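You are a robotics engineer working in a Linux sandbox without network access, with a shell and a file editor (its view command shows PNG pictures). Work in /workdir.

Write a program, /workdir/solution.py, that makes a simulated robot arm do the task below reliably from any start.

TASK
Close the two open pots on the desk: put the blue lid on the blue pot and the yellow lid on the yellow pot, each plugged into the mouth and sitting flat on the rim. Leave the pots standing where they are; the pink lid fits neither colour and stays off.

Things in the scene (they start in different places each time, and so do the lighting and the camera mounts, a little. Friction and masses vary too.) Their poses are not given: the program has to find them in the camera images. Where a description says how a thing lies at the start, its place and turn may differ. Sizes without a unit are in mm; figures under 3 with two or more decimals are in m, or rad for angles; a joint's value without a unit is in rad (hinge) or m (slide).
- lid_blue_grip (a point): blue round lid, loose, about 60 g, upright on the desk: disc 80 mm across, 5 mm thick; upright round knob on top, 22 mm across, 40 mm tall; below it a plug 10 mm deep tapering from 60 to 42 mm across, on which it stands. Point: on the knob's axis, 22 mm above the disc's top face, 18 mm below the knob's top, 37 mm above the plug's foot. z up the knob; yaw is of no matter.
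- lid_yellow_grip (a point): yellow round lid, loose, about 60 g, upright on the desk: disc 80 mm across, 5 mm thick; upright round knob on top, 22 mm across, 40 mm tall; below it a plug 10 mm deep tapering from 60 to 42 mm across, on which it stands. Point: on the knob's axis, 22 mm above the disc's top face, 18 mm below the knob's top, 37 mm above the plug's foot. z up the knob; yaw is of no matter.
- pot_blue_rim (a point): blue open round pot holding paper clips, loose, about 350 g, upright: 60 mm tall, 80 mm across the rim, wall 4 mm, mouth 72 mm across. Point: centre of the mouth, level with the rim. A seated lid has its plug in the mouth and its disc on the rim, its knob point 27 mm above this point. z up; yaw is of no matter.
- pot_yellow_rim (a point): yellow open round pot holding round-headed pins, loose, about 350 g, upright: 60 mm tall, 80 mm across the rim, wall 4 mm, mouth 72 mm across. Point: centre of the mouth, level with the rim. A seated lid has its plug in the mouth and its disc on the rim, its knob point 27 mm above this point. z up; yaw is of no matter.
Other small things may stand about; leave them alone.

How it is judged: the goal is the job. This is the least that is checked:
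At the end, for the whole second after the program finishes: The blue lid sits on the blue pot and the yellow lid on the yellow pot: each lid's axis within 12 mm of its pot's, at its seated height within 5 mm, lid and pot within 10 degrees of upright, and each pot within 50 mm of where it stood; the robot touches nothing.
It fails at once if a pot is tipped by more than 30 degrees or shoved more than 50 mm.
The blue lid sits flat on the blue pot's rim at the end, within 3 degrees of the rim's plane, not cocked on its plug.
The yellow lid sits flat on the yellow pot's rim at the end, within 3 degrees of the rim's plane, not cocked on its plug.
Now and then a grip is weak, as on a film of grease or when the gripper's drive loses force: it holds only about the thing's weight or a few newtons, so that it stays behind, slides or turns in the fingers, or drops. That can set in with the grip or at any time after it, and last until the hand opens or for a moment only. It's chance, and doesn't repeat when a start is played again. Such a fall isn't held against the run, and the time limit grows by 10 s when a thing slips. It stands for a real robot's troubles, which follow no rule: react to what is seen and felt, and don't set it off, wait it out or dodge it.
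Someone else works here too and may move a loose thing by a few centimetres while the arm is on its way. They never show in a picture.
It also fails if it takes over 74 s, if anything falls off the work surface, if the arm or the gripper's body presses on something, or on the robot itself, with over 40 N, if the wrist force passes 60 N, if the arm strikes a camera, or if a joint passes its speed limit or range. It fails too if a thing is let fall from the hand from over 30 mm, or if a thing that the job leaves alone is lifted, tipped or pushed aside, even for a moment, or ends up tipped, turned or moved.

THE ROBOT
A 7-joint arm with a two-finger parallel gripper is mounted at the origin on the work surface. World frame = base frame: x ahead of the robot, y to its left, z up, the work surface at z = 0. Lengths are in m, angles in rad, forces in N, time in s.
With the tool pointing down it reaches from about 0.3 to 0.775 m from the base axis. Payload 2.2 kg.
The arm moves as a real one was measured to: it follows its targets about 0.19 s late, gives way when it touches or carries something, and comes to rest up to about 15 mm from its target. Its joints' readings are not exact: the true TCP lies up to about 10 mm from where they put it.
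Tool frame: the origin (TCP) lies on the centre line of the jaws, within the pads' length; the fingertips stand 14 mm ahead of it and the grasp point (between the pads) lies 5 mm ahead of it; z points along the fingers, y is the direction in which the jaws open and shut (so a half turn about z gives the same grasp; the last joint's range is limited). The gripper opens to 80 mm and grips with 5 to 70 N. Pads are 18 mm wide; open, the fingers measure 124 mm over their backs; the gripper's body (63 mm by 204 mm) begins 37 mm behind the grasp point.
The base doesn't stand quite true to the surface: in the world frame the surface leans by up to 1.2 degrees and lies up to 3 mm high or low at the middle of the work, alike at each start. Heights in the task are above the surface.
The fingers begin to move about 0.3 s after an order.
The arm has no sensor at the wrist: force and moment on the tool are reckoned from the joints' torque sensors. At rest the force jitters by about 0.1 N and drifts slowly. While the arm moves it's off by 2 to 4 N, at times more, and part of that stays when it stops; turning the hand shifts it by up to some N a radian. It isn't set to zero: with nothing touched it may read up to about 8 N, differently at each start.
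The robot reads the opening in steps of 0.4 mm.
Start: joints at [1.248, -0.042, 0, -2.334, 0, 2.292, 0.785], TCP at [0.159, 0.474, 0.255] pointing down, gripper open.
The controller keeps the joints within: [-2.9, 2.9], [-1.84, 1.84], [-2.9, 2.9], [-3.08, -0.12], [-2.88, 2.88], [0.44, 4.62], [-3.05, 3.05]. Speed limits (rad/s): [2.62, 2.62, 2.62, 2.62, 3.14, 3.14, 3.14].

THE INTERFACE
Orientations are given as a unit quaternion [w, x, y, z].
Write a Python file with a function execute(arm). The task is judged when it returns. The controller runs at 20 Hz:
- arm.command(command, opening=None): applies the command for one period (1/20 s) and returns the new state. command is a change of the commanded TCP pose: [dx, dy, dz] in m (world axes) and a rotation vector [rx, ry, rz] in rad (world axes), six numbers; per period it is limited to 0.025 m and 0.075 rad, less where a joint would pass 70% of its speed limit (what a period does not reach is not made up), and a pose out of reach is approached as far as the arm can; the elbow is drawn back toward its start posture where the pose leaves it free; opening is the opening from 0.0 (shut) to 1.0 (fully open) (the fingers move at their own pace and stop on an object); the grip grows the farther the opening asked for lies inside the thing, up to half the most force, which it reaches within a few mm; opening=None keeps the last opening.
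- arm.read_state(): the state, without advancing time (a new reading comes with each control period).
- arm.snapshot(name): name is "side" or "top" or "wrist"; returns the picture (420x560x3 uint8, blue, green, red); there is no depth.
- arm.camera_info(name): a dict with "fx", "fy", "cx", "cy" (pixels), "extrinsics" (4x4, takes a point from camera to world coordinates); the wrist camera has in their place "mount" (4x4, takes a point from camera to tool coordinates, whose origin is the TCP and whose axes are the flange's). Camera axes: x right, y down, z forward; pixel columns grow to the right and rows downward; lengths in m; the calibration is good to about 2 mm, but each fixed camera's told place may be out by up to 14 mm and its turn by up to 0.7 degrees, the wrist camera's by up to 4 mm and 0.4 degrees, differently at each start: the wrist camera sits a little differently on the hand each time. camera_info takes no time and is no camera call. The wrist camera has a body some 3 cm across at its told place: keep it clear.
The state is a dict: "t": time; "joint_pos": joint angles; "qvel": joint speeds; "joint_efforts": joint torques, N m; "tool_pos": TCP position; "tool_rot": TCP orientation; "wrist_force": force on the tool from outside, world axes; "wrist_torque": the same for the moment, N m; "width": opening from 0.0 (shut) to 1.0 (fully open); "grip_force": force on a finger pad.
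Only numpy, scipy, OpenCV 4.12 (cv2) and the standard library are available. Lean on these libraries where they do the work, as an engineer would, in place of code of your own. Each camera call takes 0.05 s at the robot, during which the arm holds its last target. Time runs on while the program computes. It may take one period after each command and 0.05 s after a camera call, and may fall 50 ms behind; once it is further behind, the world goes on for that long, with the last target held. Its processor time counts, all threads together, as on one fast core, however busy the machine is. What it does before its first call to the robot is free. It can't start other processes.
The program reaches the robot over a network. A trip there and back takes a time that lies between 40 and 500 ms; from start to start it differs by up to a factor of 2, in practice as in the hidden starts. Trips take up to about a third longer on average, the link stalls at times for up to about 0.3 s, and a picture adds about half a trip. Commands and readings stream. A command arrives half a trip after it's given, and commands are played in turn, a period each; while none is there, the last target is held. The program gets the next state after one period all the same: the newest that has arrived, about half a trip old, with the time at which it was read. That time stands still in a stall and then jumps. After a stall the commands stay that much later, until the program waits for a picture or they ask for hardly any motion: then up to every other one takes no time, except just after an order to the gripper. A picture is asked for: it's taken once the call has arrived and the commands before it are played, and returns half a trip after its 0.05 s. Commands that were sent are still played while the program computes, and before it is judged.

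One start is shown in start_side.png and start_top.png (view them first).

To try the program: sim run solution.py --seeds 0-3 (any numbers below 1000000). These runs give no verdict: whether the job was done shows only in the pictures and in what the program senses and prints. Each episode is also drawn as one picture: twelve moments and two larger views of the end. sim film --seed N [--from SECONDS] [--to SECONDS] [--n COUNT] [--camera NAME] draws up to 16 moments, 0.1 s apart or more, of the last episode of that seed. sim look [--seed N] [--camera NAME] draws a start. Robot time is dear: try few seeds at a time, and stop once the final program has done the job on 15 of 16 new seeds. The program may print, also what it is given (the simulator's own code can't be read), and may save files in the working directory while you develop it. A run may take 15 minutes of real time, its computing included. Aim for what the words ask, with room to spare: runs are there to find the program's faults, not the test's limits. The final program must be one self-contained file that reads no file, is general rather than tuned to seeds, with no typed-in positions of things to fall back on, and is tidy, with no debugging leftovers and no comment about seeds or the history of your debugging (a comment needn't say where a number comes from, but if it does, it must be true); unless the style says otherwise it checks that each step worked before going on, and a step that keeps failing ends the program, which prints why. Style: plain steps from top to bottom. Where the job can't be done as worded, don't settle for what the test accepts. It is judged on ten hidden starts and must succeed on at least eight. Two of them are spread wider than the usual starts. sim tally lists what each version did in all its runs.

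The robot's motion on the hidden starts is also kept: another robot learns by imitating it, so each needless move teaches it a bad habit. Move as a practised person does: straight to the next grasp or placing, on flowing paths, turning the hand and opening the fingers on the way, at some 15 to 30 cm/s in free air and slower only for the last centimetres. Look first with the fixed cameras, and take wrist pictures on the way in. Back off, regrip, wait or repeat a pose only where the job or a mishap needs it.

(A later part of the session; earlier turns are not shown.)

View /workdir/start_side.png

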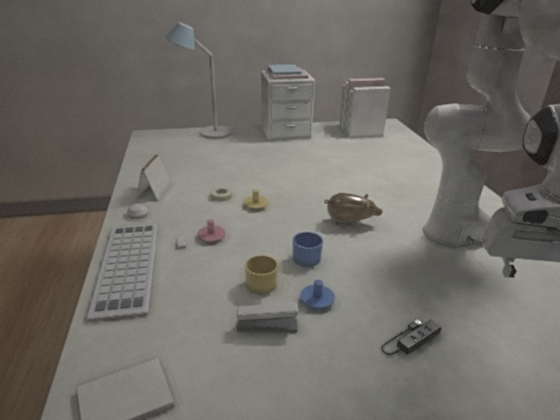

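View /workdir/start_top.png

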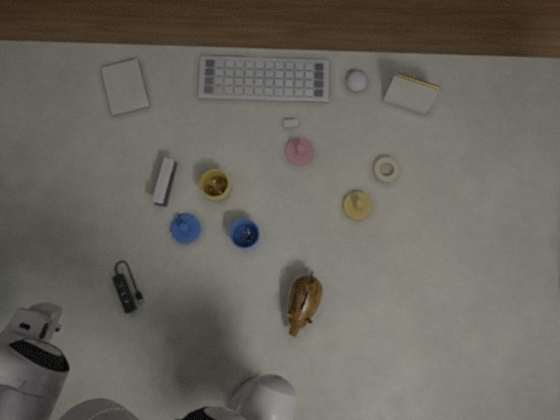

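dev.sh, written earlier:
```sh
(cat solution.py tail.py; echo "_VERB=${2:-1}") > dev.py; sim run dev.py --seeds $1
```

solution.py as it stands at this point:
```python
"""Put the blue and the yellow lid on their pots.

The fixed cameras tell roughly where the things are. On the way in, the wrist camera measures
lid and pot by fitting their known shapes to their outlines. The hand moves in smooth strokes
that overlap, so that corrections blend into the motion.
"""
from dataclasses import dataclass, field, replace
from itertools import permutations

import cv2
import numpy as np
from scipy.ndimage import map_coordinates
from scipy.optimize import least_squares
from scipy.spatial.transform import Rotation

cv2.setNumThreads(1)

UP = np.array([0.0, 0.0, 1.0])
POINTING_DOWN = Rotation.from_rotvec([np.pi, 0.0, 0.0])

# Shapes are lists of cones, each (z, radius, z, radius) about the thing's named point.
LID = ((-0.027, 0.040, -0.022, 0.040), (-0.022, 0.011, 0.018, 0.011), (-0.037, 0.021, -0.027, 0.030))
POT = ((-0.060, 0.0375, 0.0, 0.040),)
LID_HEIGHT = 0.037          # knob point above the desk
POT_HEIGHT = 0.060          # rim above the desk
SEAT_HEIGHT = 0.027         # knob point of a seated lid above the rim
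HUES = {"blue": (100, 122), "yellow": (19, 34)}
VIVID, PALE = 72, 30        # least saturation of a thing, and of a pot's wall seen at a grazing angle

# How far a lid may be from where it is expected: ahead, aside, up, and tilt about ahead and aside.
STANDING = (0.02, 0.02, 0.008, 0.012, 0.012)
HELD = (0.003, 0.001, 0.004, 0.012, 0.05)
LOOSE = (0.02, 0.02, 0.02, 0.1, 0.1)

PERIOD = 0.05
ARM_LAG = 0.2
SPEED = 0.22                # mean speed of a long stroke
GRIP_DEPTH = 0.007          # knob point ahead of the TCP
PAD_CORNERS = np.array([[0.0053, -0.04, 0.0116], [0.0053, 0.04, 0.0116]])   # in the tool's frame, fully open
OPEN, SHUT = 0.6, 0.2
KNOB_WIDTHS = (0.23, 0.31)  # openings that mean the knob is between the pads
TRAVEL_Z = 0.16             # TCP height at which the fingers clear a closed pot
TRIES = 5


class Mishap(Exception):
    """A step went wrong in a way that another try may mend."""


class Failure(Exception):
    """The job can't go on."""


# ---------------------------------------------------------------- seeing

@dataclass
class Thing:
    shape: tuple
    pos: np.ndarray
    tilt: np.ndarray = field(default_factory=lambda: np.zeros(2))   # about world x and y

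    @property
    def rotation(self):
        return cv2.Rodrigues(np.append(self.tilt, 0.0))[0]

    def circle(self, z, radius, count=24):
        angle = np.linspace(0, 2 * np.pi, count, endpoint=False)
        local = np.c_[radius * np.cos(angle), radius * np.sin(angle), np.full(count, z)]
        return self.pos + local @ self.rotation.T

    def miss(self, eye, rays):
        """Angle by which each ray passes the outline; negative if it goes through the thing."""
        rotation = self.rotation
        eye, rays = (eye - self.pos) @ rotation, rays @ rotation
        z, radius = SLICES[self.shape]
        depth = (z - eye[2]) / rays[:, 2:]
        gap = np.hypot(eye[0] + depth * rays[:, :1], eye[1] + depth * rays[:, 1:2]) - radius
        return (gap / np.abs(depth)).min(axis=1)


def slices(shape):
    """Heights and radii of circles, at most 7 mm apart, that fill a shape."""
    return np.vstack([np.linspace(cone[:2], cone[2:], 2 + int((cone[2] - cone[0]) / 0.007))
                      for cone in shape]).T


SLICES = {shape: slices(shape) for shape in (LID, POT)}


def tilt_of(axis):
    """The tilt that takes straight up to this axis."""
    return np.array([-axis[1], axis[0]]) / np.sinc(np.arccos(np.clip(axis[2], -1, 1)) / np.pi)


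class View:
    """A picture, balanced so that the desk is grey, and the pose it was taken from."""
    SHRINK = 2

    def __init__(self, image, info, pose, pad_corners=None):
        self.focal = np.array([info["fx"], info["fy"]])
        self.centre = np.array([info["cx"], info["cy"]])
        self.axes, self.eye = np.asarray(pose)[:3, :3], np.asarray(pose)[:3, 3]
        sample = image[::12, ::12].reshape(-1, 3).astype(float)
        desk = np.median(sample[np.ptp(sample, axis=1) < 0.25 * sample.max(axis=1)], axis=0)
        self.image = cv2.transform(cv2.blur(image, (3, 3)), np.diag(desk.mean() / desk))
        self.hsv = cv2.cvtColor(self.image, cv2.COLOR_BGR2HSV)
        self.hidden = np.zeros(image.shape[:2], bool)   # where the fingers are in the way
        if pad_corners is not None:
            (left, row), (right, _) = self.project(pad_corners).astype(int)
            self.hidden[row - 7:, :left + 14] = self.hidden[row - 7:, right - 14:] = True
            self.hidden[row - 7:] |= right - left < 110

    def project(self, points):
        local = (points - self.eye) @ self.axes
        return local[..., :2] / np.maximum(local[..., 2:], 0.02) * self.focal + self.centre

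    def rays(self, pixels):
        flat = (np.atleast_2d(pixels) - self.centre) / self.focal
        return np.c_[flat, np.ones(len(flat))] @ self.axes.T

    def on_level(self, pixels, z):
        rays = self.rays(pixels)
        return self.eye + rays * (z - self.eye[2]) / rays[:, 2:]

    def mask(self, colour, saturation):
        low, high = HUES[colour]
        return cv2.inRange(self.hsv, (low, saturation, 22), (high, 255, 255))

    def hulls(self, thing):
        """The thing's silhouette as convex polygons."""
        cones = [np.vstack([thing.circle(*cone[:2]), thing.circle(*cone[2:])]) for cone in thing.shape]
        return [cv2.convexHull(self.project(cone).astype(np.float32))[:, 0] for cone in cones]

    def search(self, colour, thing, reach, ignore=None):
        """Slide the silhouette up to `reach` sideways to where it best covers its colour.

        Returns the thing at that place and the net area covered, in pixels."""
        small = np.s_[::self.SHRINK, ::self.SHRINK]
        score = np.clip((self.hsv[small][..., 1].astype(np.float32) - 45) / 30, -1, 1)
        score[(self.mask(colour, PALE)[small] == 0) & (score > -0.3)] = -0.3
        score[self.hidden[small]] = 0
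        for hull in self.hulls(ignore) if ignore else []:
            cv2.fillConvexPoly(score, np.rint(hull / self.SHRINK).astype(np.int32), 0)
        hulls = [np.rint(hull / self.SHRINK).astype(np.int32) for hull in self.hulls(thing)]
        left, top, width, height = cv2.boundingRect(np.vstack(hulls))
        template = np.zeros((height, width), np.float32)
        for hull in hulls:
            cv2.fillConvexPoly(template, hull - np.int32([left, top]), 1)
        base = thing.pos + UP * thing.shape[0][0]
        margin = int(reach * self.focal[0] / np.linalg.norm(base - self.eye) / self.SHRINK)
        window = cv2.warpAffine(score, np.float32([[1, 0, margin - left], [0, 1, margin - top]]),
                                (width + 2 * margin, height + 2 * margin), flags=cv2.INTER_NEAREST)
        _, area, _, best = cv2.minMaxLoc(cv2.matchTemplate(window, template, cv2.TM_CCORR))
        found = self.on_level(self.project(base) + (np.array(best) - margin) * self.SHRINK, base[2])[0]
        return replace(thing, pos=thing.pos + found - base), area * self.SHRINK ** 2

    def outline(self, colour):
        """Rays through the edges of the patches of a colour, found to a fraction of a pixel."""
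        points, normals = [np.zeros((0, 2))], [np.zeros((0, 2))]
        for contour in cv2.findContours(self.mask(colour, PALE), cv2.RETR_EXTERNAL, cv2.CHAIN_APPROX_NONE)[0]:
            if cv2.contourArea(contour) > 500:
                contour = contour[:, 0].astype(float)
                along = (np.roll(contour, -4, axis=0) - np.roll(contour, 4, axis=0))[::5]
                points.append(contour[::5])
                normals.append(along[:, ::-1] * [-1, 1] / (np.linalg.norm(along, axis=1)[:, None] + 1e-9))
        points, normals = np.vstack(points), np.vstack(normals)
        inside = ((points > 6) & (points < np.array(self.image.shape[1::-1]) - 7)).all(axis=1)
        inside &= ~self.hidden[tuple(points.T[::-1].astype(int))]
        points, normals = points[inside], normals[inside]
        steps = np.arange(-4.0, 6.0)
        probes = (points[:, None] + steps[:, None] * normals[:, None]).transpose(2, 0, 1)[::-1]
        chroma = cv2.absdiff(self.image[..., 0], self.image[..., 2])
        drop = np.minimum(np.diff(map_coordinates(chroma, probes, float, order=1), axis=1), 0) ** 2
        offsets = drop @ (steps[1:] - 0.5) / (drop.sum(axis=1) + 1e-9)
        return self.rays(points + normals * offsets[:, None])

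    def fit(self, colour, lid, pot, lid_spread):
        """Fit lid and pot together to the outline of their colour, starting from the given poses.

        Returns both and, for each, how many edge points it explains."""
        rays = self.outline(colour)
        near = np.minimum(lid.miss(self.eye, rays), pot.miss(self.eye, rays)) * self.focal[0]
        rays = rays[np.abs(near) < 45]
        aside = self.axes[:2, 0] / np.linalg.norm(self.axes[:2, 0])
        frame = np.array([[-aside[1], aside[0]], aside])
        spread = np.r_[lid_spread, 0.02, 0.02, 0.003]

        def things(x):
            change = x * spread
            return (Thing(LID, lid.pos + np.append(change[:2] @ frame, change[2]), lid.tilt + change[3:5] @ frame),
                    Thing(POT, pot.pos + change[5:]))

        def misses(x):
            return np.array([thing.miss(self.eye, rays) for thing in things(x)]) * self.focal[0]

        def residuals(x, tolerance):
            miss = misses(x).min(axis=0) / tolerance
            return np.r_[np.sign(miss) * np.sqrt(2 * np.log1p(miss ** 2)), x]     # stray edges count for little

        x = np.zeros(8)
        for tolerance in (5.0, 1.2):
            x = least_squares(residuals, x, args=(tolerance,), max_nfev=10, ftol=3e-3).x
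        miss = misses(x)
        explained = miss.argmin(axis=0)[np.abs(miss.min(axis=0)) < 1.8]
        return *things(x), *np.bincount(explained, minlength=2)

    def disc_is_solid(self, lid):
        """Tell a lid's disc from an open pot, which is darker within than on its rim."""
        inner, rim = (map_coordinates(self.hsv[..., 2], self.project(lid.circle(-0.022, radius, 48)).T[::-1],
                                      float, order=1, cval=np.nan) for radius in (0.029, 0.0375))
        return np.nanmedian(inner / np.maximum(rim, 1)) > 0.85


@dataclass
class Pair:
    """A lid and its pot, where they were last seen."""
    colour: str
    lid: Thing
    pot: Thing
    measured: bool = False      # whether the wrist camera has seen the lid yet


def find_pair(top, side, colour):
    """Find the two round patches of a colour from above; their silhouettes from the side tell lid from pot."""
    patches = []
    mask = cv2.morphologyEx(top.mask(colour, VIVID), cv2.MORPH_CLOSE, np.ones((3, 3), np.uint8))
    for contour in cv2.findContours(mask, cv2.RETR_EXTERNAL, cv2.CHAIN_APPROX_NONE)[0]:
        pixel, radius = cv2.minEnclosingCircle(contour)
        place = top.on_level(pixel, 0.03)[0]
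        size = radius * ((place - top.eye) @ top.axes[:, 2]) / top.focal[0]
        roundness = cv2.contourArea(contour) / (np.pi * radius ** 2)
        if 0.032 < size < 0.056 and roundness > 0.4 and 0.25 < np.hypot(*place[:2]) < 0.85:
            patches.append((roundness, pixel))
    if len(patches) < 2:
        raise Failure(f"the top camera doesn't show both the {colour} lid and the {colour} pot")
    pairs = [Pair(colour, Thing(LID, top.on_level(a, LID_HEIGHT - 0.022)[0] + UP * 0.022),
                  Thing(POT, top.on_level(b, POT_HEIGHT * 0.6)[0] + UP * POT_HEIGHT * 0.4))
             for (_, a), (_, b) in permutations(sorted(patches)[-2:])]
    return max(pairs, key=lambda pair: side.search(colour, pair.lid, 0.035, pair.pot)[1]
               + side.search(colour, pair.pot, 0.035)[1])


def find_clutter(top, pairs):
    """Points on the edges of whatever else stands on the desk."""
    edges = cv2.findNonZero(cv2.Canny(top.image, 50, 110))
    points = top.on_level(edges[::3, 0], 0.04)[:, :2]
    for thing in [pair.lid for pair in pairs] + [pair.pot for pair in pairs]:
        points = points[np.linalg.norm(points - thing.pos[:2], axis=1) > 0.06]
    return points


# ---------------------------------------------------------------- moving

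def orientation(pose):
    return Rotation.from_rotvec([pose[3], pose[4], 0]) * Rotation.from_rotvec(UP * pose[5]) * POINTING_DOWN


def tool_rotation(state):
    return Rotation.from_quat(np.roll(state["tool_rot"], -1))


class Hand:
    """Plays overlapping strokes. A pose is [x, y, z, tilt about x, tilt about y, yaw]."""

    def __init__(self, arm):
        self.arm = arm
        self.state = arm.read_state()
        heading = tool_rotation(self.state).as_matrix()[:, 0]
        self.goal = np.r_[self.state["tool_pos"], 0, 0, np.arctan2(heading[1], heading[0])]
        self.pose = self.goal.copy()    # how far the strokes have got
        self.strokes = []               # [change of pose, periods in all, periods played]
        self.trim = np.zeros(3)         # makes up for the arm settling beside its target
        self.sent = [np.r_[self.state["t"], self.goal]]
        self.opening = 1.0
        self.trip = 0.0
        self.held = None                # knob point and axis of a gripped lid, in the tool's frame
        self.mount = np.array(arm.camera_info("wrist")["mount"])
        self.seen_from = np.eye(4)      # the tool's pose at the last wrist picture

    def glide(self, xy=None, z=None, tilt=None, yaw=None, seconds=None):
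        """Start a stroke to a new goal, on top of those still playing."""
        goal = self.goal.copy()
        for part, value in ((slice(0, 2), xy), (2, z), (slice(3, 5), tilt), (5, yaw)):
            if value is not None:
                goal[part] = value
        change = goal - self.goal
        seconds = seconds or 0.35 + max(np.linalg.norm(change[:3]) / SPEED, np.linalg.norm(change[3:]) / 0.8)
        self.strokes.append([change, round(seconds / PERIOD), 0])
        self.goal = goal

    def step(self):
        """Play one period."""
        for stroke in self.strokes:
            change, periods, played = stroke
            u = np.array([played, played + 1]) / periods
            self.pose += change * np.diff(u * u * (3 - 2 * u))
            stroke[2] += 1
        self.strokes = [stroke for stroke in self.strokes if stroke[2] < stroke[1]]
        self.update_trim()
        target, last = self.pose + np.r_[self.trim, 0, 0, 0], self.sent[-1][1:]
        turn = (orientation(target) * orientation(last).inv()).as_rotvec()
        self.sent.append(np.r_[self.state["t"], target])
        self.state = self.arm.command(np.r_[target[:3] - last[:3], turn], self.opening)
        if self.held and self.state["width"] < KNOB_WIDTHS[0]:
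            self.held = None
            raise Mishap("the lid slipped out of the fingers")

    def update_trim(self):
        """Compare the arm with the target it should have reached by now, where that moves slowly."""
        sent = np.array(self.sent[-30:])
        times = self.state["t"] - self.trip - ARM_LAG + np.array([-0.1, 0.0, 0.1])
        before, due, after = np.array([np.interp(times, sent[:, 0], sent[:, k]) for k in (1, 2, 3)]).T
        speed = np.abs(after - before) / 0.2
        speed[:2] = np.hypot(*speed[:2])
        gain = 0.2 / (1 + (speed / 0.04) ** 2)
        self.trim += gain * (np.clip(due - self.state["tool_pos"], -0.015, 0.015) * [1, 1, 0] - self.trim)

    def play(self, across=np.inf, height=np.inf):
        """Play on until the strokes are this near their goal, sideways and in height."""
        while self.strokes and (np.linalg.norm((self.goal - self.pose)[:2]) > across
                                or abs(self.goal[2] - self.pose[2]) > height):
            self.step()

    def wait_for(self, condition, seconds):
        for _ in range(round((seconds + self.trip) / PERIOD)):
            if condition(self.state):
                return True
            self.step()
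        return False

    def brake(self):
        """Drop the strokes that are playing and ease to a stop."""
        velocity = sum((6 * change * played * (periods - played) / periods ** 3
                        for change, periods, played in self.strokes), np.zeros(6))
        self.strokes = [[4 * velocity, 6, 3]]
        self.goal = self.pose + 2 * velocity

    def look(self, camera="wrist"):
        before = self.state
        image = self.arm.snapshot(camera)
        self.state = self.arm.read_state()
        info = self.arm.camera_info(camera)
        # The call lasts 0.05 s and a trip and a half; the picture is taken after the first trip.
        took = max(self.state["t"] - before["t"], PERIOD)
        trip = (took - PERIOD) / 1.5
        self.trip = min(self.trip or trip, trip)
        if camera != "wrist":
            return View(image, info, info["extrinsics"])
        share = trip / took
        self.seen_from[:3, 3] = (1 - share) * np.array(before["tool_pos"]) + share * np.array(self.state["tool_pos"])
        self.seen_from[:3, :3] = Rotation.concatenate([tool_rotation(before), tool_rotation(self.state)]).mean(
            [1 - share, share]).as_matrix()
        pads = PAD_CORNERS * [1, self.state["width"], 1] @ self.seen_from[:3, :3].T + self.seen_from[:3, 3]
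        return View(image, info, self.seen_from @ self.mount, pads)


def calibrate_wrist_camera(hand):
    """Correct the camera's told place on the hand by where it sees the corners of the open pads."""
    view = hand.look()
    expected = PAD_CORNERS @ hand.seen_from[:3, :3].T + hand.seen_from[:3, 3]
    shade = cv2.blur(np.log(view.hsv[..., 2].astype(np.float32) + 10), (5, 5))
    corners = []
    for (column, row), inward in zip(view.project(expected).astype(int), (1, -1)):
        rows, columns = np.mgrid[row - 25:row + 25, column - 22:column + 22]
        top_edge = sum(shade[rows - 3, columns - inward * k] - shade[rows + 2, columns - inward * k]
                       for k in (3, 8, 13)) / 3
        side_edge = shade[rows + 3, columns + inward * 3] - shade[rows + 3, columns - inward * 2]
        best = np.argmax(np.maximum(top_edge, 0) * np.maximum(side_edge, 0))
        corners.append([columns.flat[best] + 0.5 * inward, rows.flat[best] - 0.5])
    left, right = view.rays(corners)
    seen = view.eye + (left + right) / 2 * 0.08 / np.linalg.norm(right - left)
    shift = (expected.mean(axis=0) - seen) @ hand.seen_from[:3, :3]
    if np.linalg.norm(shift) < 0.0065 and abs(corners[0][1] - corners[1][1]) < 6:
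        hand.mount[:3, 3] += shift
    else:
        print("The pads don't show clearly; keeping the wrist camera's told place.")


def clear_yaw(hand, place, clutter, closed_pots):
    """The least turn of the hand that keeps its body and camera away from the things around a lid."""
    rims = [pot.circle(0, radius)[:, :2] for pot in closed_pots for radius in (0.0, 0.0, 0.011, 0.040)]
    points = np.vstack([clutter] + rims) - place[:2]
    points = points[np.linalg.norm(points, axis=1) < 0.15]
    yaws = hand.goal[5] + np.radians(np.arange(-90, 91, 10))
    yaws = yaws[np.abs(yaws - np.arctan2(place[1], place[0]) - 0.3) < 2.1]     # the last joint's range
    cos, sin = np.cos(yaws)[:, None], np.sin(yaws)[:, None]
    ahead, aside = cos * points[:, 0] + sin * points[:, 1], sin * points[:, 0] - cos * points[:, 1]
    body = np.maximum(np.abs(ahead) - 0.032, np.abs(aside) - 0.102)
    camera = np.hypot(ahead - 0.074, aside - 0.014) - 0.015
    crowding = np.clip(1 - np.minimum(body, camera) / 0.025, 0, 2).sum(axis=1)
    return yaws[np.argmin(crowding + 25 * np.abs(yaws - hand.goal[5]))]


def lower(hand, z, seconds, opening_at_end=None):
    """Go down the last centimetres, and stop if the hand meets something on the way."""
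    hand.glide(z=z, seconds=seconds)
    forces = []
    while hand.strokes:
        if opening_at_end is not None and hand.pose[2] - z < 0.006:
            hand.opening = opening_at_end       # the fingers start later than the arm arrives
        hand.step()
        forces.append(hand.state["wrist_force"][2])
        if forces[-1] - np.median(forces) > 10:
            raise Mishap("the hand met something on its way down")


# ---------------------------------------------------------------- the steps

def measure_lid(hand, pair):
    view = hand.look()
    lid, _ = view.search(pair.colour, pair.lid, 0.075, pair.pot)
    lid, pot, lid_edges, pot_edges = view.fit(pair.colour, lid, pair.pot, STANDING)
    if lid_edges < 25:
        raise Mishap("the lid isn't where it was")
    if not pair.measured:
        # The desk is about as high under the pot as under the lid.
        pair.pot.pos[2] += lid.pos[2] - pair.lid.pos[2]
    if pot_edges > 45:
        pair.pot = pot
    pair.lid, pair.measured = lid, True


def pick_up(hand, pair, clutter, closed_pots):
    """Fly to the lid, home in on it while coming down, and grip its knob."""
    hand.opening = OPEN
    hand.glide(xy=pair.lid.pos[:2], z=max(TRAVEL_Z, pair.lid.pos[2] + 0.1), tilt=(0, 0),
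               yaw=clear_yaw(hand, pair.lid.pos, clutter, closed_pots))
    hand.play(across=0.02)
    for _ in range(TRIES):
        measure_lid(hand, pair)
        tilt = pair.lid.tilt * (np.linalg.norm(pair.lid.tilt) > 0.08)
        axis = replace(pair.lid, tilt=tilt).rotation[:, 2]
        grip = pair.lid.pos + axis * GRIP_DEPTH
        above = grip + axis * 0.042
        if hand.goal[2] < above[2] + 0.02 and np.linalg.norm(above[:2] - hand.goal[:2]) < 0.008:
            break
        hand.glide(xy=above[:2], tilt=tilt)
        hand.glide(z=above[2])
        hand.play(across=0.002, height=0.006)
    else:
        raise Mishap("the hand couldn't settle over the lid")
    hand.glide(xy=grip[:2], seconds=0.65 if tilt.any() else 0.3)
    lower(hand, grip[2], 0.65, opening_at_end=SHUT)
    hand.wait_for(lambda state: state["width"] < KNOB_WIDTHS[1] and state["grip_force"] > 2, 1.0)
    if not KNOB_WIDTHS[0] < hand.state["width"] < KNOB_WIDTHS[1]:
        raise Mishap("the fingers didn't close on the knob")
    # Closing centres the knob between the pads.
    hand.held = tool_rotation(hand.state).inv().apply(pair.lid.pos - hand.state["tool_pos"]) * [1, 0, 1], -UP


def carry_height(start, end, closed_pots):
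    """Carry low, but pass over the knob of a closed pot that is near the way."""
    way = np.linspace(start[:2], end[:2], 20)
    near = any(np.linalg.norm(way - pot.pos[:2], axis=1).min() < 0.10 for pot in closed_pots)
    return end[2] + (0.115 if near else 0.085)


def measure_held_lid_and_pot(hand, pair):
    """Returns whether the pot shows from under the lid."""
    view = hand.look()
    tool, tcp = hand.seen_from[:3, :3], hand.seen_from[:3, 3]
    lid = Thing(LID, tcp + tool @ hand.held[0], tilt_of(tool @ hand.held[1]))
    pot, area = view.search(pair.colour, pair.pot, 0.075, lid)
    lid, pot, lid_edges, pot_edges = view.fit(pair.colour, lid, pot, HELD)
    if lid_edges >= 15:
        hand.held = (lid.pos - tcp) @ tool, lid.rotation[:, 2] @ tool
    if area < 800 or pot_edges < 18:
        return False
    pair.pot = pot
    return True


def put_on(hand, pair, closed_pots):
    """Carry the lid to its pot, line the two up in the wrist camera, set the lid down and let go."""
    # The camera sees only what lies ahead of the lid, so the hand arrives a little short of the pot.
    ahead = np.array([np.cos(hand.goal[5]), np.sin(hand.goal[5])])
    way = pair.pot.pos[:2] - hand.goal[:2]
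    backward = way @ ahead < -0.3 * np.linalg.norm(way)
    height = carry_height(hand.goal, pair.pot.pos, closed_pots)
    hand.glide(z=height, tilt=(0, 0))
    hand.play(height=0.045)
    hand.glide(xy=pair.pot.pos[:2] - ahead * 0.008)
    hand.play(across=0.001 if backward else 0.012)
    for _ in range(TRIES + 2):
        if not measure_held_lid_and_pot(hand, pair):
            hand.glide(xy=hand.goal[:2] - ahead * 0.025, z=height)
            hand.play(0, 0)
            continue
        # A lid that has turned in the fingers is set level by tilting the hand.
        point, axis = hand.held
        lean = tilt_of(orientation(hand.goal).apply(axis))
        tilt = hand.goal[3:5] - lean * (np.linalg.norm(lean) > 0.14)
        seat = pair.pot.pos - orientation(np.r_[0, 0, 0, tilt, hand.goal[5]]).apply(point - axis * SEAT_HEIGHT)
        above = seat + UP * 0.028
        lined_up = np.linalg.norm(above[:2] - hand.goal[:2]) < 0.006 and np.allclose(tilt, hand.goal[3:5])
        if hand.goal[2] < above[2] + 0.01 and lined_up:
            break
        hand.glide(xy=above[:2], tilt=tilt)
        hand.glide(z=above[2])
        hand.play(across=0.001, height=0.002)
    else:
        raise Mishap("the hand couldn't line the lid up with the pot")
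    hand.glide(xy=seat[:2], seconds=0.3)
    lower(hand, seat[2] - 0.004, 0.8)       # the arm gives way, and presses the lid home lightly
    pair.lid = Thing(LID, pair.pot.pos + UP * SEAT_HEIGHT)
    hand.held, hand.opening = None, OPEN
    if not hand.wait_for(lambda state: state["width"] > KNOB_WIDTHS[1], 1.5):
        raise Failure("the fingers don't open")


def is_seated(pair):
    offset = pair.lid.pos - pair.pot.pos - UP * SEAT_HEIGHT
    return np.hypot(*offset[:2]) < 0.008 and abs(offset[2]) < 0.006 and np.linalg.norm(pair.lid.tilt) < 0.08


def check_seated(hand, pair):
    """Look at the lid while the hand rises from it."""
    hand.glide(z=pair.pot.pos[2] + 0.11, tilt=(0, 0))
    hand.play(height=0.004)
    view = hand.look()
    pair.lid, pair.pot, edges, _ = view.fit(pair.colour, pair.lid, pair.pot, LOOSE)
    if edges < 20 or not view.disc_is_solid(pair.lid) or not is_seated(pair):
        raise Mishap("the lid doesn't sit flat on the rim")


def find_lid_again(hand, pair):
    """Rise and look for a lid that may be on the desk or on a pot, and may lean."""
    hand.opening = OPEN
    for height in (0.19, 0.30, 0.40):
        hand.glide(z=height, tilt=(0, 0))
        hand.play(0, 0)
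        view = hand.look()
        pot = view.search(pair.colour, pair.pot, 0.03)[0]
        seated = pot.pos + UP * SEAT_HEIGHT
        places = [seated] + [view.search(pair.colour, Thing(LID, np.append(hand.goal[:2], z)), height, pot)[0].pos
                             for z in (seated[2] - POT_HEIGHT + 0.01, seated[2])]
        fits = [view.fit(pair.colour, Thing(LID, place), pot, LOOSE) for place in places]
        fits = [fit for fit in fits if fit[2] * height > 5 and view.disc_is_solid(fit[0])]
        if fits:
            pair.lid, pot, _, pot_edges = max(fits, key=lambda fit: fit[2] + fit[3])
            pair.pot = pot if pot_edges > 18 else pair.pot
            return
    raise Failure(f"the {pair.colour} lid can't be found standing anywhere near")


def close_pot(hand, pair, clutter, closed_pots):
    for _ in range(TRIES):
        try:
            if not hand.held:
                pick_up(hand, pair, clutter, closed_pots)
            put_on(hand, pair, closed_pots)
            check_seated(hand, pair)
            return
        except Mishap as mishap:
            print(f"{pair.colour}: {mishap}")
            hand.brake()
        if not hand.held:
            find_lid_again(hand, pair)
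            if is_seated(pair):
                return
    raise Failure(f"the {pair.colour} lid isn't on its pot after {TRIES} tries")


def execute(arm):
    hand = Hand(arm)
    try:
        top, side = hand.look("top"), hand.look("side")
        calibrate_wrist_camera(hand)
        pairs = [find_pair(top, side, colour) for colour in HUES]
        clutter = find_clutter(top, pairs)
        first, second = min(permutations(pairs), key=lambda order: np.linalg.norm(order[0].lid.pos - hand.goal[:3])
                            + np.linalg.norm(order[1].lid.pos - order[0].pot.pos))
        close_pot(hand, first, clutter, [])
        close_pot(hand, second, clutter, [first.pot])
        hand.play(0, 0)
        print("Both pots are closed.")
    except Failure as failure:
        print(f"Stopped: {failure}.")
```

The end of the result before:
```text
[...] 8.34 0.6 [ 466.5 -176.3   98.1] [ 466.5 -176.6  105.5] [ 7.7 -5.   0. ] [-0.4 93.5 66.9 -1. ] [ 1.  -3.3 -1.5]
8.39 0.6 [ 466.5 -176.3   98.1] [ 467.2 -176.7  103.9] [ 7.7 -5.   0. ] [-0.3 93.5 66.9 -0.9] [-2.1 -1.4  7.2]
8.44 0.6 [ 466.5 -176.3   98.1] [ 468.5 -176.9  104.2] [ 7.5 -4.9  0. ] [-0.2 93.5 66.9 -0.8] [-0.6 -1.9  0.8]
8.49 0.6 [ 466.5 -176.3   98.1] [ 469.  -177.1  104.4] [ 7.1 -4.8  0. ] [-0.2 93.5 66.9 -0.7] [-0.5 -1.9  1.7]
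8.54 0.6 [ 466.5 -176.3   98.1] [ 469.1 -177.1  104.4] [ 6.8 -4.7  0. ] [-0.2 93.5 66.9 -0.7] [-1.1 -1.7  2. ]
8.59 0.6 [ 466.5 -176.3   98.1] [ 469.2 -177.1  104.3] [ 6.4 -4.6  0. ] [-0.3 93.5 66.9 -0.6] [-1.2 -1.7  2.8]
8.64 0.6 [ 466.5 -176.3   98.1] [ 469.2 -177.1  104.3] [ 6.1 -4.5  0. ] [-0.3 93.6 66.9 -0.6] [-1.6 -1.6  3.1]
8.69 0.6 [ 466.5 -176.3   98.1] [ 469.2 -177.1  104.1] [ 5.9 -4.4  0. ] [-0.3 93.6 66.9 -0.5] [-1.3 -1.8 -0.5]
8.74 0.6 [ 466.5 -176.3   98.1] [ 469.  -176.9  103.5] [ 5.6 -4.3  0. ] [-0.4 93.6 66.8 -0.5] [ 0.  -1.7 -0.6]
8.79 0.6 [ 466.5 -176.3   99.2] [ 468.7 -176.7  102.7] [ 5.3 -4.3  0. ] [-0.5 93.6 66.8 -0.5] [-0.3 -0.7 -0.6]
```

```bash
cd /workdir; cat > ed.py <<'E'
s=open('solution.py').read()
def rep(a,b):
    global s
    assert s.count(a)==1,a
    s=s.replace(a,b)
def between(a,b,new):
    global s
    i=s.index(a); j=s.index(b,i) if b else len(s); s=s[:i]+new+s[j:]
def save(): open('solution.py','w').write(s)
E
python3 - <<'E'
from ed import *
rep("LOOSE = (","SEATED = (0.004, 0.004, 0.002, 0.015, 0.015)\nLOOSE = (")
rep("SPEED = 0.22 ","SAG = 0.008                 # how far toward the base the hand trails its target when going down\nSPEED = 0.22 ")
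rep("TRAVEL_Z = 0.16 ","TRAVEL_Z = 0.155")
rep('''        self.trip = 0.0
''','''        self.trips = []                 # network round trips, as timed by the camera calls
        self.behind = 0.0               # periods of stroke to make up after a picture
''')
between("    def step(self):","    def play(",'''    @property
    def trip(self):
        return np.median(self.trips) if self.trips else 0.0

    def step(self, lead=0.0):
        """Send one command, which moves the strokes on by one period and the lead."""
        advance, self.behind = 1 + lead + self.behind, lead
        for stroke in self.strokes:
            change, periods, played = stroke
            u = np.minimum(np.array([played, played + advance]) / periods, 1)
            self.pose += change * np.diff(u * u * (3 - 2 * u))
            stroke[2] += advance
        self.strokes = [stroke for stroke in self.strokes if stroke[2] < stroke[1]]
        self.update_trim()
        last = self.sent[-1][1:]
        change = self.pose + np.r_[self.trim, 0, 0, 0, 0] - last
        change /= max(1, np.linalg.norm(change[:3]) / 0.021, np.linalg.norm(change[3:]) / 0.065)
        turn = (orientation(last + change) * orientation(last).inv()).as_rotvec()
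        self.sent.append(np.r_[self.state["t"], last + change])
        self.state = self.arm.command(np.r_[change[:3], turn], self.opening)
        if self.held and self.state["width"] < KNOB_WIDTHS[0]:
            self.held = None
            raise Mishap("the lid slipped out of the fingers")

    def update_trim(self):
        """Learn how far the arm stays beside its target; while it moves fast, expect the usual sag."""
        sent = np.array(self.sent[-30:])
        times = self.state["t"] - self.trip - ARM_LAG + np.array([-0.1, 0.0, 0.1])
        before, due, after = np.array([np.interp(times, sent[:, 0], sent[:, k]) for k in (1, 2)]).T
        speed = np.linalg.norm(after - before) / 0.2
        trust = 1 / (1 + (speed / 0.05) ** 4)
        measured = np.clip(due - self.state["tool_pos"][:2], -0.025, 0.025)
        usual = SAG * due / np.linalg.norm(due)
        self.trim += 0.2 * (trust * measured + (1 - trust) * usual - self.trim)

''')
rep("self.trim = np.zeros(3) ","self.trim = np.zeros(2) ")
between('''    def look(self''','''        self.seen_from[:3, 3] =''','''    def snapshot(self, camera):
        """Returns the picture, the state before it, and how far through the call it was taken."""
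        before = self.state
        image = self.arm.snapshot(camera)
        self.state = self.arm.read_state()
        # The call lasts 0.05 s and a trip and a half; the picture is taken after the first trip.
        took = max(self.state["t"] - before["t"], PERIOD)
        self.trips.append((took - PERIOD) / 1.5)
        return image, before, self.trips[-1] / took

    def look_from(self, camera):
        info = self.arm.camera_info(camera)
        return View(self.snapshot(camera)[0], info, info["extrinsics"])

    def look(self):
        """Take a wrist picture. The target is held meanwhile, so it is sent ahead to keep the arm flowing."""
        if self.strokes:
            self.step(lead=min((PERIOD + 1.5 * self.trip) / PERIOD / 2, 2.0))
        image, before, share = self.snapshot("wrist")
        moved = np.linalg.norm(np.subtract(self.state["tool_pos"], before["tool_pos"]))
        if self.trips[-1] > 1.4 * self.trip + 0.02 and moved > 0.005:
            image, before, share = self.snapshot("wrist")       # a stall leaves the picture's pose in doubt
''')
rep("return View(image, info, self.seen_from @ self.mount, pads)",'return View(image, self.arm.camera_info("wrist"), self.seen_from @ self.mount, pads)')
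rep('hand.look("top"), hand.look("side")','hand.look_from("top"), hand.look_from("side")')
rep("if forces[-1] - np.median(forces) > 10:","if min(forces[-2:]) - np.median(forces) > 9:")
between("def measure_lid(","    hand.glide(xy=grip[:2]",'''def measure_lid(hand, pair):
    """Returns whether the lid shows."""
    view = hand.look()
    on_its_pot = np.linalg.norm((pair.lid.pos - pair.pot.pos)[:2]) < 0.05
    lid = pair.lid if on_its_pot else view.search(pair.colour, pair.lid, 0.075, pair.pot)[0]
    lid, pot, lid_edges, pot_edges = view.fit(pair.colour, lid, pair.pot, STANDING)
    if lid_edges < 25:
        return False
    if not pair.measured:
        # The desk is about as high under the pot as under the lid.
        pair.pot.pos[2] += lid.pos[2] - pair.lid.pos[2]
    if pot_edges > 45:
        pair.pot = pot
    pair.lid, pair.measured = lid, True
    return True


def head_for_lid(hand, pair, clutter, closed_pots):
    hand.opening = OPEN
    hand.glide(xy=pair.lid.pos[:2], z=max(TRAVEL_Z, pair.lid.pos[2] + 0.09), tilt=(0, 0),
               yaw=clear_yaw(hand, pair.lid.pos, clutter, closed_pots))


def pick_up(hand, pair, clutter, closed_pots):
    """Fly to the lid, home in on it while coming down, and grip its knob."""
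    head_for_lid(hand, pair, clutter, closed_pots)
    hand.play(across=0.05)
    for _ in range(TRIES):
        if not measure_lid(hand, pair):
            if not hand.strokes:
                raise Mishap("the lid isn't where it was")
            hand.play(0, 0)
            continue
        tilt = pair.lid.tilt * (np.linalg.norm(pair.lid.tilt) > 0.08)
        axis = replace(pair.lid, tilt=tilt).rotation[:, 2]
        grip = pair.lid.pos + axis * GRIP_DEPTH
        above = grip + axis * 0.042
        if hand.goal[2] < above[2] + 0.01 and np.linalg.norm(above[:2] - hand.goal[:2]) < 0.009:
            break
        hand.glide(xy=above[:2], tilt=tilt)
        hand.glide(z=above[2], seconds=0.75)
        hand.play(across=0.003, height=0.03)
    else:
        raise Mishap("the hand couldn't settle over the lid")
''')
rep("lower(hand, grip[2], 0.65,","lower(hand, grip[2], 0.7,")
rep("hand.glide(xy=grip[:2], seconds=0.65 if","hand.glide(xy=grip[:2], seconds=0.7 if")
rep('''    hand.play(height=0.045)
''','''    hand.play(height=0.055)
''')
rep("hand.play(across=0.001 if backward else 0.012)","hand.play(across=0.008 if backward else 0.04)")
rep('''            hand.glide(xy=hand.goal[:2] - ahead * 0.025, z=height)
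''','''            if not hand.strokes:
                hand.glide(xy=hand.goal[:2] - ahead * 0.03, z=height)
''')
rep('''        hand.glide(z=above[2])
        hand.play(across=0.001, height=0.002)''','''        hand.glide(z=above[2], seconds=0.65)
        hand.play(across=0.002, height=0.01)''')
rep("np.linalg.norm(above[:2] - hand.goal[:2]) < 0.006 and np.allclose","np.linalg.norm(above[:2] - hand.goal[:2]) < 0.008 and np.allclose")
between("def is_seated(","def execute(",'''def rise_from_pot(hand, pair):
    hand.glide(z=pair.pot.pos[2] + 0.11, tilt=(0, 0))
    hand.play(height=0.04)


def looks_seated(view, pair):
    """Whether a flat lid, with its plug within the mouth, explains the outline."""
    lid, pot, lid_edges, pot_edges = view.fit(pair.colour, Thing(LID, pair.pot.pos + UP * SEAT_HEIGHT), pair.pot, SEATED)
    rays = view.outline(pair.colour)
    edges_near = np.sum(np.abs(np.minimum(lid.miss(view.eye, rays), pot.miss(view.eye, rays))) * view.focal[0] < 20)
    offset = lid.pos - pot.pos - UP * SEAT_HEIGHT
    return (lid_edges + pot_edges > max(40, 0.7 * edges_near) and view.disc_is_solid(lid)
            and np.hypot(*offset[:2]) < 0.0065 and abs(offset[2]) < 0.005 and np.linalg.norm(lid.tilt) < 0.07)


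def check_seated(hand, pair):
    hand.play(height=0.015)
    if not looks_seated(hand.look(), pair):
        raise Mishap("the lid doesn't sit flat on the rim")


def find_lid_again(hand, pair):
    """Rise and look for a lid that may be on the desk or on a pot, and may lean. Returns whether it is seated."""
    hand.opening = OPEN
    place = np.array(hand.state["tool_pos"][:2])
    for height in (0.19, 0.30, 0.40):
        hand.glide(xy=place, z=height, tilt=(0, 0))
        hand.play(0, 0)
        view = hand.look()
        pot, area = view.search(pair.colour, pair.pot, 0.03)
        pot = pot if area > 1500 else pair.pot
        if looks_seated(view, replace(pair, pot=pot)):
            pair.pot = pot
            return True
        seat = pot.pos + UP * SEAT_HEIGHT
        starts = [seat] + [view.search(pair.colour, Thing(LID, np.append(place, z)), height, pot)[0].pos
                           for z in (seat[2] - POT_HEIGHT + 0.01, seat[2])]
        fits = [view.fit(pair.colour, Thing(LID, start), pot, LOOSE) for start in starts]
        fits = [fit for fit in fits if fit[2] * height > 5 and view.disc_is_solid(fit[0])]
        if fits:
            pair.lid, pot, _, pot_edges = max(fits, key=lambda fit: fit[2] + fit[3])
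            pair.pot = pot if pot_edges > 18 else pair.pot
            return False
    raise Failure(f"the {pair.colour} lid can't be found standing anywhere near")


def close_pot(hand, pair, clutter, closed_pots, next_pair=None):
    for _ in range(TRIES):
        try:
            if not hand.held:
                pick_up(hand, pair, clutter, closed_pots)
            put_on(hand, pair, closed_pots)
            rise_from_pot(hand, pair)
            if next_pair:
                head_for_lid(hand, next_pair, clutter, [pair.pot])
            check_seated(hand, pair)
            return
        except Mishap as mishap:
            print(f"{pair.colour}: {mishap}")
            hand.brake()
        if not hand.held and find_lid_again(hand, pair):
            return
    raise Failure(f"the {pair.colour} lid isn't on its pot after {TRIES} tries")


''')
rep("close_pot(hand, first, clutter, [])","close_pot(hand, first, clutter, [], second)")
rep('''def check_seated(hand, pair):
    hand.play(height=0.015)
''','''def check_seated(hand, pair):
    """Look at the lid as the hand leaves it."""
    for _ in range(2):
        hand.step()
''')
save()
E
bash dev.sh 4-7
```

```text
seed 4: ran (24.79 s, 0.33 s of it while the program computed)
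  peaks (forces smoothed over 0.04 s; joint_speed as a share of its limit): {'wrist_N': 6.55, 'joint_speed': 0.36}
  printed:
    log 02260
     4.33 #3 measure_l b tcp[ 410.6 -255.6  167.9] lid[ 442.  -323.3   45.1] [0.3 0.4] pot[464.6 229.1  60. ] n 43 0 8ms
     4.88 #4 measure_l b tcp[ 439.7 -315.9  134.1] lid[ 439.8 -321.5   42.1] [0.4 0.6] pot[464.6 229.1  68.1] n 79 0 11ms
    blue: the lid slipped out of the fingers
     7.52 #5 looks_sea b tcp[ 451.9 -320.2  182.7] lid[464.6 229.1  95.1] [0. 0.] pot[464.6 229.1  68.1] n 0 0 4ms
     7.52 #5 find_lid_ b tcp[ 451.9 -320.2  182.7] lid[464.6 229.1  95.1] [0. 0.] pot[464.6 229.1  68.1] n 0 0 4ms
     7.52 #5 find_lid_ b tcp[ 451.9 -320.2  182.7] lid[ 450.7 -329.8   44.8] [0.5 0.6] pot[464.6 229.1  68.1] n 71 0 4ms
     7.52 #5 find_lid_ b tcp[ 451.9 -320.2  182.7] lid[ 450.7 -329.8   44.8] [0.5 0.5] pot[464.6 229.1  68.1] n 71 0 8ms
     8.09 #6 measure_l b tcp[ 453.8 -324.2  187.1] lid[ 450.3 -329.9   44.8] [0.5 0.5] pot[464.6 229.1  68.1] n 69 0 8ms
     8.64 #7 measure_l b tcp[ 447.8 -329.6  128.2] lid[ 450.7 -328.6   42.4] [0.3 0.6] pot[464.6 229.1  68.1] n 80 0 8ms
    12.83 #8 measure_h b tcp[462.4 180.9 155. ] lid[461.3 163.8 148.2] [ 0.4 -0.4] pot[480.1 224.3  66.7] n 61 72 12ms
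    13.38 #9 measure_h b tcp[477.5 224.1 141.4] lid[473.1 222.6 139.2] [-0.1 -0.1] pot[478.1 222.9  64.2] n 41 46 12ms
    15.38 #10 looks_sea b tcp[485.7 220.9 142.6] lid[481.1 223.1  96. ] [-0.5  0.4] pot[478.5 223.5  69.4] n 57 53 18ms
    16.82 #11 measure_l y tcp[578.6 -73.2 159.7] lid[ 613.8 -133.6   42.8] [0.2 0.6] pot[668.2 228.9  60. ] n 46 0 8ms
    17.37 #12 measure_l y tcp[ 608.8 -131.2  127.4] lid[ 611.9 -132.5   38.1] [0.3 0.9] pot[668.2 228.9  65.8] n 80 0 8ms
    20.82 #13 measure_h y tcp[658.7 184.3 151.3] lid[654.5 162.7 146.2] [ 2.6 -1.9] pot[687.4 227.8  64.3] n 73 81 12ms
    21.36 #14 measure_h y tcp[683.9 227.6 136.4] lid[676.6 223.4 137. ] [ 2.9 -1.7] pot[685.6 225.7  61.6] n 38 49 8ms
    23.34 #15 looks_sea y tcp[694.8 227.8 139.3] lid[685.6 225.3  92.2] [-0.6 -0.1] pot[684.8 226.9  65.3] n 58 51 12ms
    Both pots are closed.
seed 5: ran (17.61 s)
  peaks (forces smoothed over 0.04 s; joint_speed as a share of its limit): {'wrist_N': 8.63, 'joint_speed': 0.25}
  printed:
    log 23647
     2.86 #3 measure_l b tcp[544.7 210.2 168.6] lid[600.5 182.7  44.3] [ 0.5 -0.2] pot[606.3  33.6  60. ] n 72 0 10ms
     3.41 #4 measure_l b tcp[597.7 181.4 128.6] lid[598.3 183.7  43.6] [ 1.2 -0.9] pot[609.6  32.8  67.4] n 84 11 12ms
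     6.16 #5 measure_h b tcp[615.2  36.3 144.9] lid[613.7  47.  137.4] [ 2.5 -1.7] pot[613.5  32.9  67.5] n 49 28 12ms
     6.65 #6 measure_h b tcp[613.1  33.9 141.7] lid[613.3  29.9 135.7] [ 2.1 -1.7] pot[613.3  31.   65.9] n 39 43 8ms
     8.50 #7 looks_sea b tcp[623.   30.7 132.9] lid[611.1  30.6  94.7] [-1.2  0.3] pot[612.4  31.   66.1] n 54 48 14ms
    10.00 #8 measure_l y tcp[ 551.3 -277.8  160.9] lid[ 551.8 -343.9   42.2] [-0.6  0.2] pot[435.7 -26.1  60. ] n 52 0 8ms
    10.55 #9 measure_l y tcp[ 547.6 -341.7  127.3] lid[ 552.1 -341.    42.6] [-0.5 -0.4] pot[435.7 -26.1  65.2] n 84 0 16ms
    13.79 #10 measure_h y tcp[465.7 -80.5 143.5] lid[472.4 -97.2 136.2] [0.1 0.2] pot[444.  -29.9  66.6] n 61 79 16ms
    14.29 #11 measure_h y tcp[447.8 -30.7 140.7] lid[447.4 -33.7 135.4] [-0.6 -0.3] pot[442.6 -28.9  66.7] n 39 45 8ms
    16.19 #12 looks_sea y tcp[448.  -30.4 141.3] lid[443.1 -27.7  95.3] [-0.9 -0.1] pot[441.7 -27.5  67.2] n 67 44 12ms
    Both pots are closed.
seed 6: ran (20.57 s)
  peaks (forces smoothed over 0.04 s; joint_speed as a share of its limit): {'wrist_N': 8.03, 'joint_speed': 0.27}
  printed:
    log 01950
     3.40 #3 measure_l b tcp[638.1 202.5 166.6] lid[701.1 178.5  43.5] [0.7 0.2] pot[ 540.9 -134.1   60. ] n 74 0 12ms
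     3.95 #4 measure_l b tcp[697.2 178.1 128. ] lid[697.7 179.2  39.7] [0.7 0.2] pot[ 540.9 -134.1   66.5] n 83 0 8ms
     7.70 #5 measure_h b tcp[ 553.4 -134.6  145.1] lid[ 558.9 -123.8  139.6] [ 2.6 -0.3] pot[ 547.6 -133.5   66.9] n 52 30 8ms
     8.25 #6 measure_h b tcp[ 547.3 -134.3  138.4] lid[ 547.2 -137.1  136.1] [1.1 0. ] pot[ 546.2 -135.4   65.5] n 42 48 12ms
    10.20 #7 looks_sea b tcp[ 556.4 -141.   143.8] lid[ 545.5 -135.9   94.7] [-1.6  0.7] pot[ 545.9 -136.2   66.6] n 69 49 12ms
    10.85 #8 measure_l y tcp[ 581.6 -248.5  166.5] lid[ 608.9 -310.7   42.5] [0.3 0.3] pot[401.5 279.8  60. ] n 50 0 8ms
    11.40 #9 measure_l y tcp[ 605.9 -309.   126.7] lid[ 606.  -307.    39.6] [0.4 0.4] pot[401.5 279.8  65.5] n 84 0 8ms
    16.10 #10 measure_h y tcp[415.1 238.6 177.3] lid[422.  221.7 171.1] [1.3 0.2] pot[414.5 279.4  68. ] n 65 89 12ms
    16.75 #11 measure_h y tcp[412.7 279.7 143.6] lid[409.4 276.7 150. ] [-0.7 -0.2] pot[412.5 279.3  64.9] n 43 50 10ms
    19.12 #13 looks_sea y tcp[418.5 283.7 172.3] lid[416.4 282.3  91. ] [ 0.2 -0.1] pot[413.1 281.3  65.7] n 38 61 15ms
    Both pots are closed.
seed 7: ran (16.47 s)
  peaks (forces smoothed over 0.04 s; joint_speed as a share of its limit): {'wrist_N': 6.33, 'joint_speed': 0.3}
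  printed:
    log 84279
     2.27 #3 measure_l b tcp[452.9 330.5 172.1] lid[514.2 309.3  45.7] [ 0.9 -0.2] pot[649.9 152.9  60.4] n 74 6 12ms
     2.81 #4 measure_l b tcp[512.4 306.6 130.8] lid[512.3 309.9  44. ] [ 1.3 -0.5] pot[641.6 161.9  68.9] n 85 12 16ms
     5.70 #5 measure_h b tcp[625.5 166.9 153.7] lid[616.1 174.6 146.5] [ 3.4 -1.7] pot[645.1 160.9  65.9] n 43 53 12ms
     6.24 #6 measure_h b tcp[644.7 163.5 139.2] lid[641.9 159.  136.1] [ 3.4 -1.9] pot[644.7 160.3  64.4] n 40 46 8ms
     8.08 #7 looks_sea b tcp[654.9 162.3 131.6] lid[645.5 160.4  93.8] [-1.   0.5] pot[644.6 160.5  67.9] n 61 50 12ms
     9.28 #8 measure_l y tcp[488.1  -9.4 151.9] lid[440.2 -52.5  40. ] [-0.8  0.3] pot[ 467.9 -201.8   60. ] n 66 0 12ms
     9.82 #9 measure_l y tcp[444.3 -50.  127.7] lid[442.9 -51.1  42. ] [ 0.1 -0. ] pot[ 467.9 -201.8   63. ] n 84 0 16ms
    12.68 #10 measure_h y tcp[ 465.3 -198.7  149.2] lid[ 462.4 -181.9  141.9] [ 1.8 -1.8] pot[ 471.  -201.6   63.1] n 46 41 12ms
    13.17 #11 measure_h y tcp[ 469.9 -204.6  138.2] lid[ 469.4 -206.5  133.5] [ 0.4 -0.6] pot[ 471.2 -205.4   66.3] n 42 49 12ms
    15.01 #12 looks_sea y tcp[ 479.7 -209.1  132.9] lid[ 472.5 -205.8   94.8] [-1.3  0.6] pot[ 471.1 -205.1   68.8] n 64 52 14ms
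    Both pots are closed.
seed 4 drawn, picture: /workdir/pics/film_14_4.png
seed 5 drawn, picture: /workdir/pics/film_14_5.png
seed 6 drawn, picture: /workdir/pics/film_14_6.png
seed 7 drawn, picture: /workdir/pics/film_14_7.png
4 run
```

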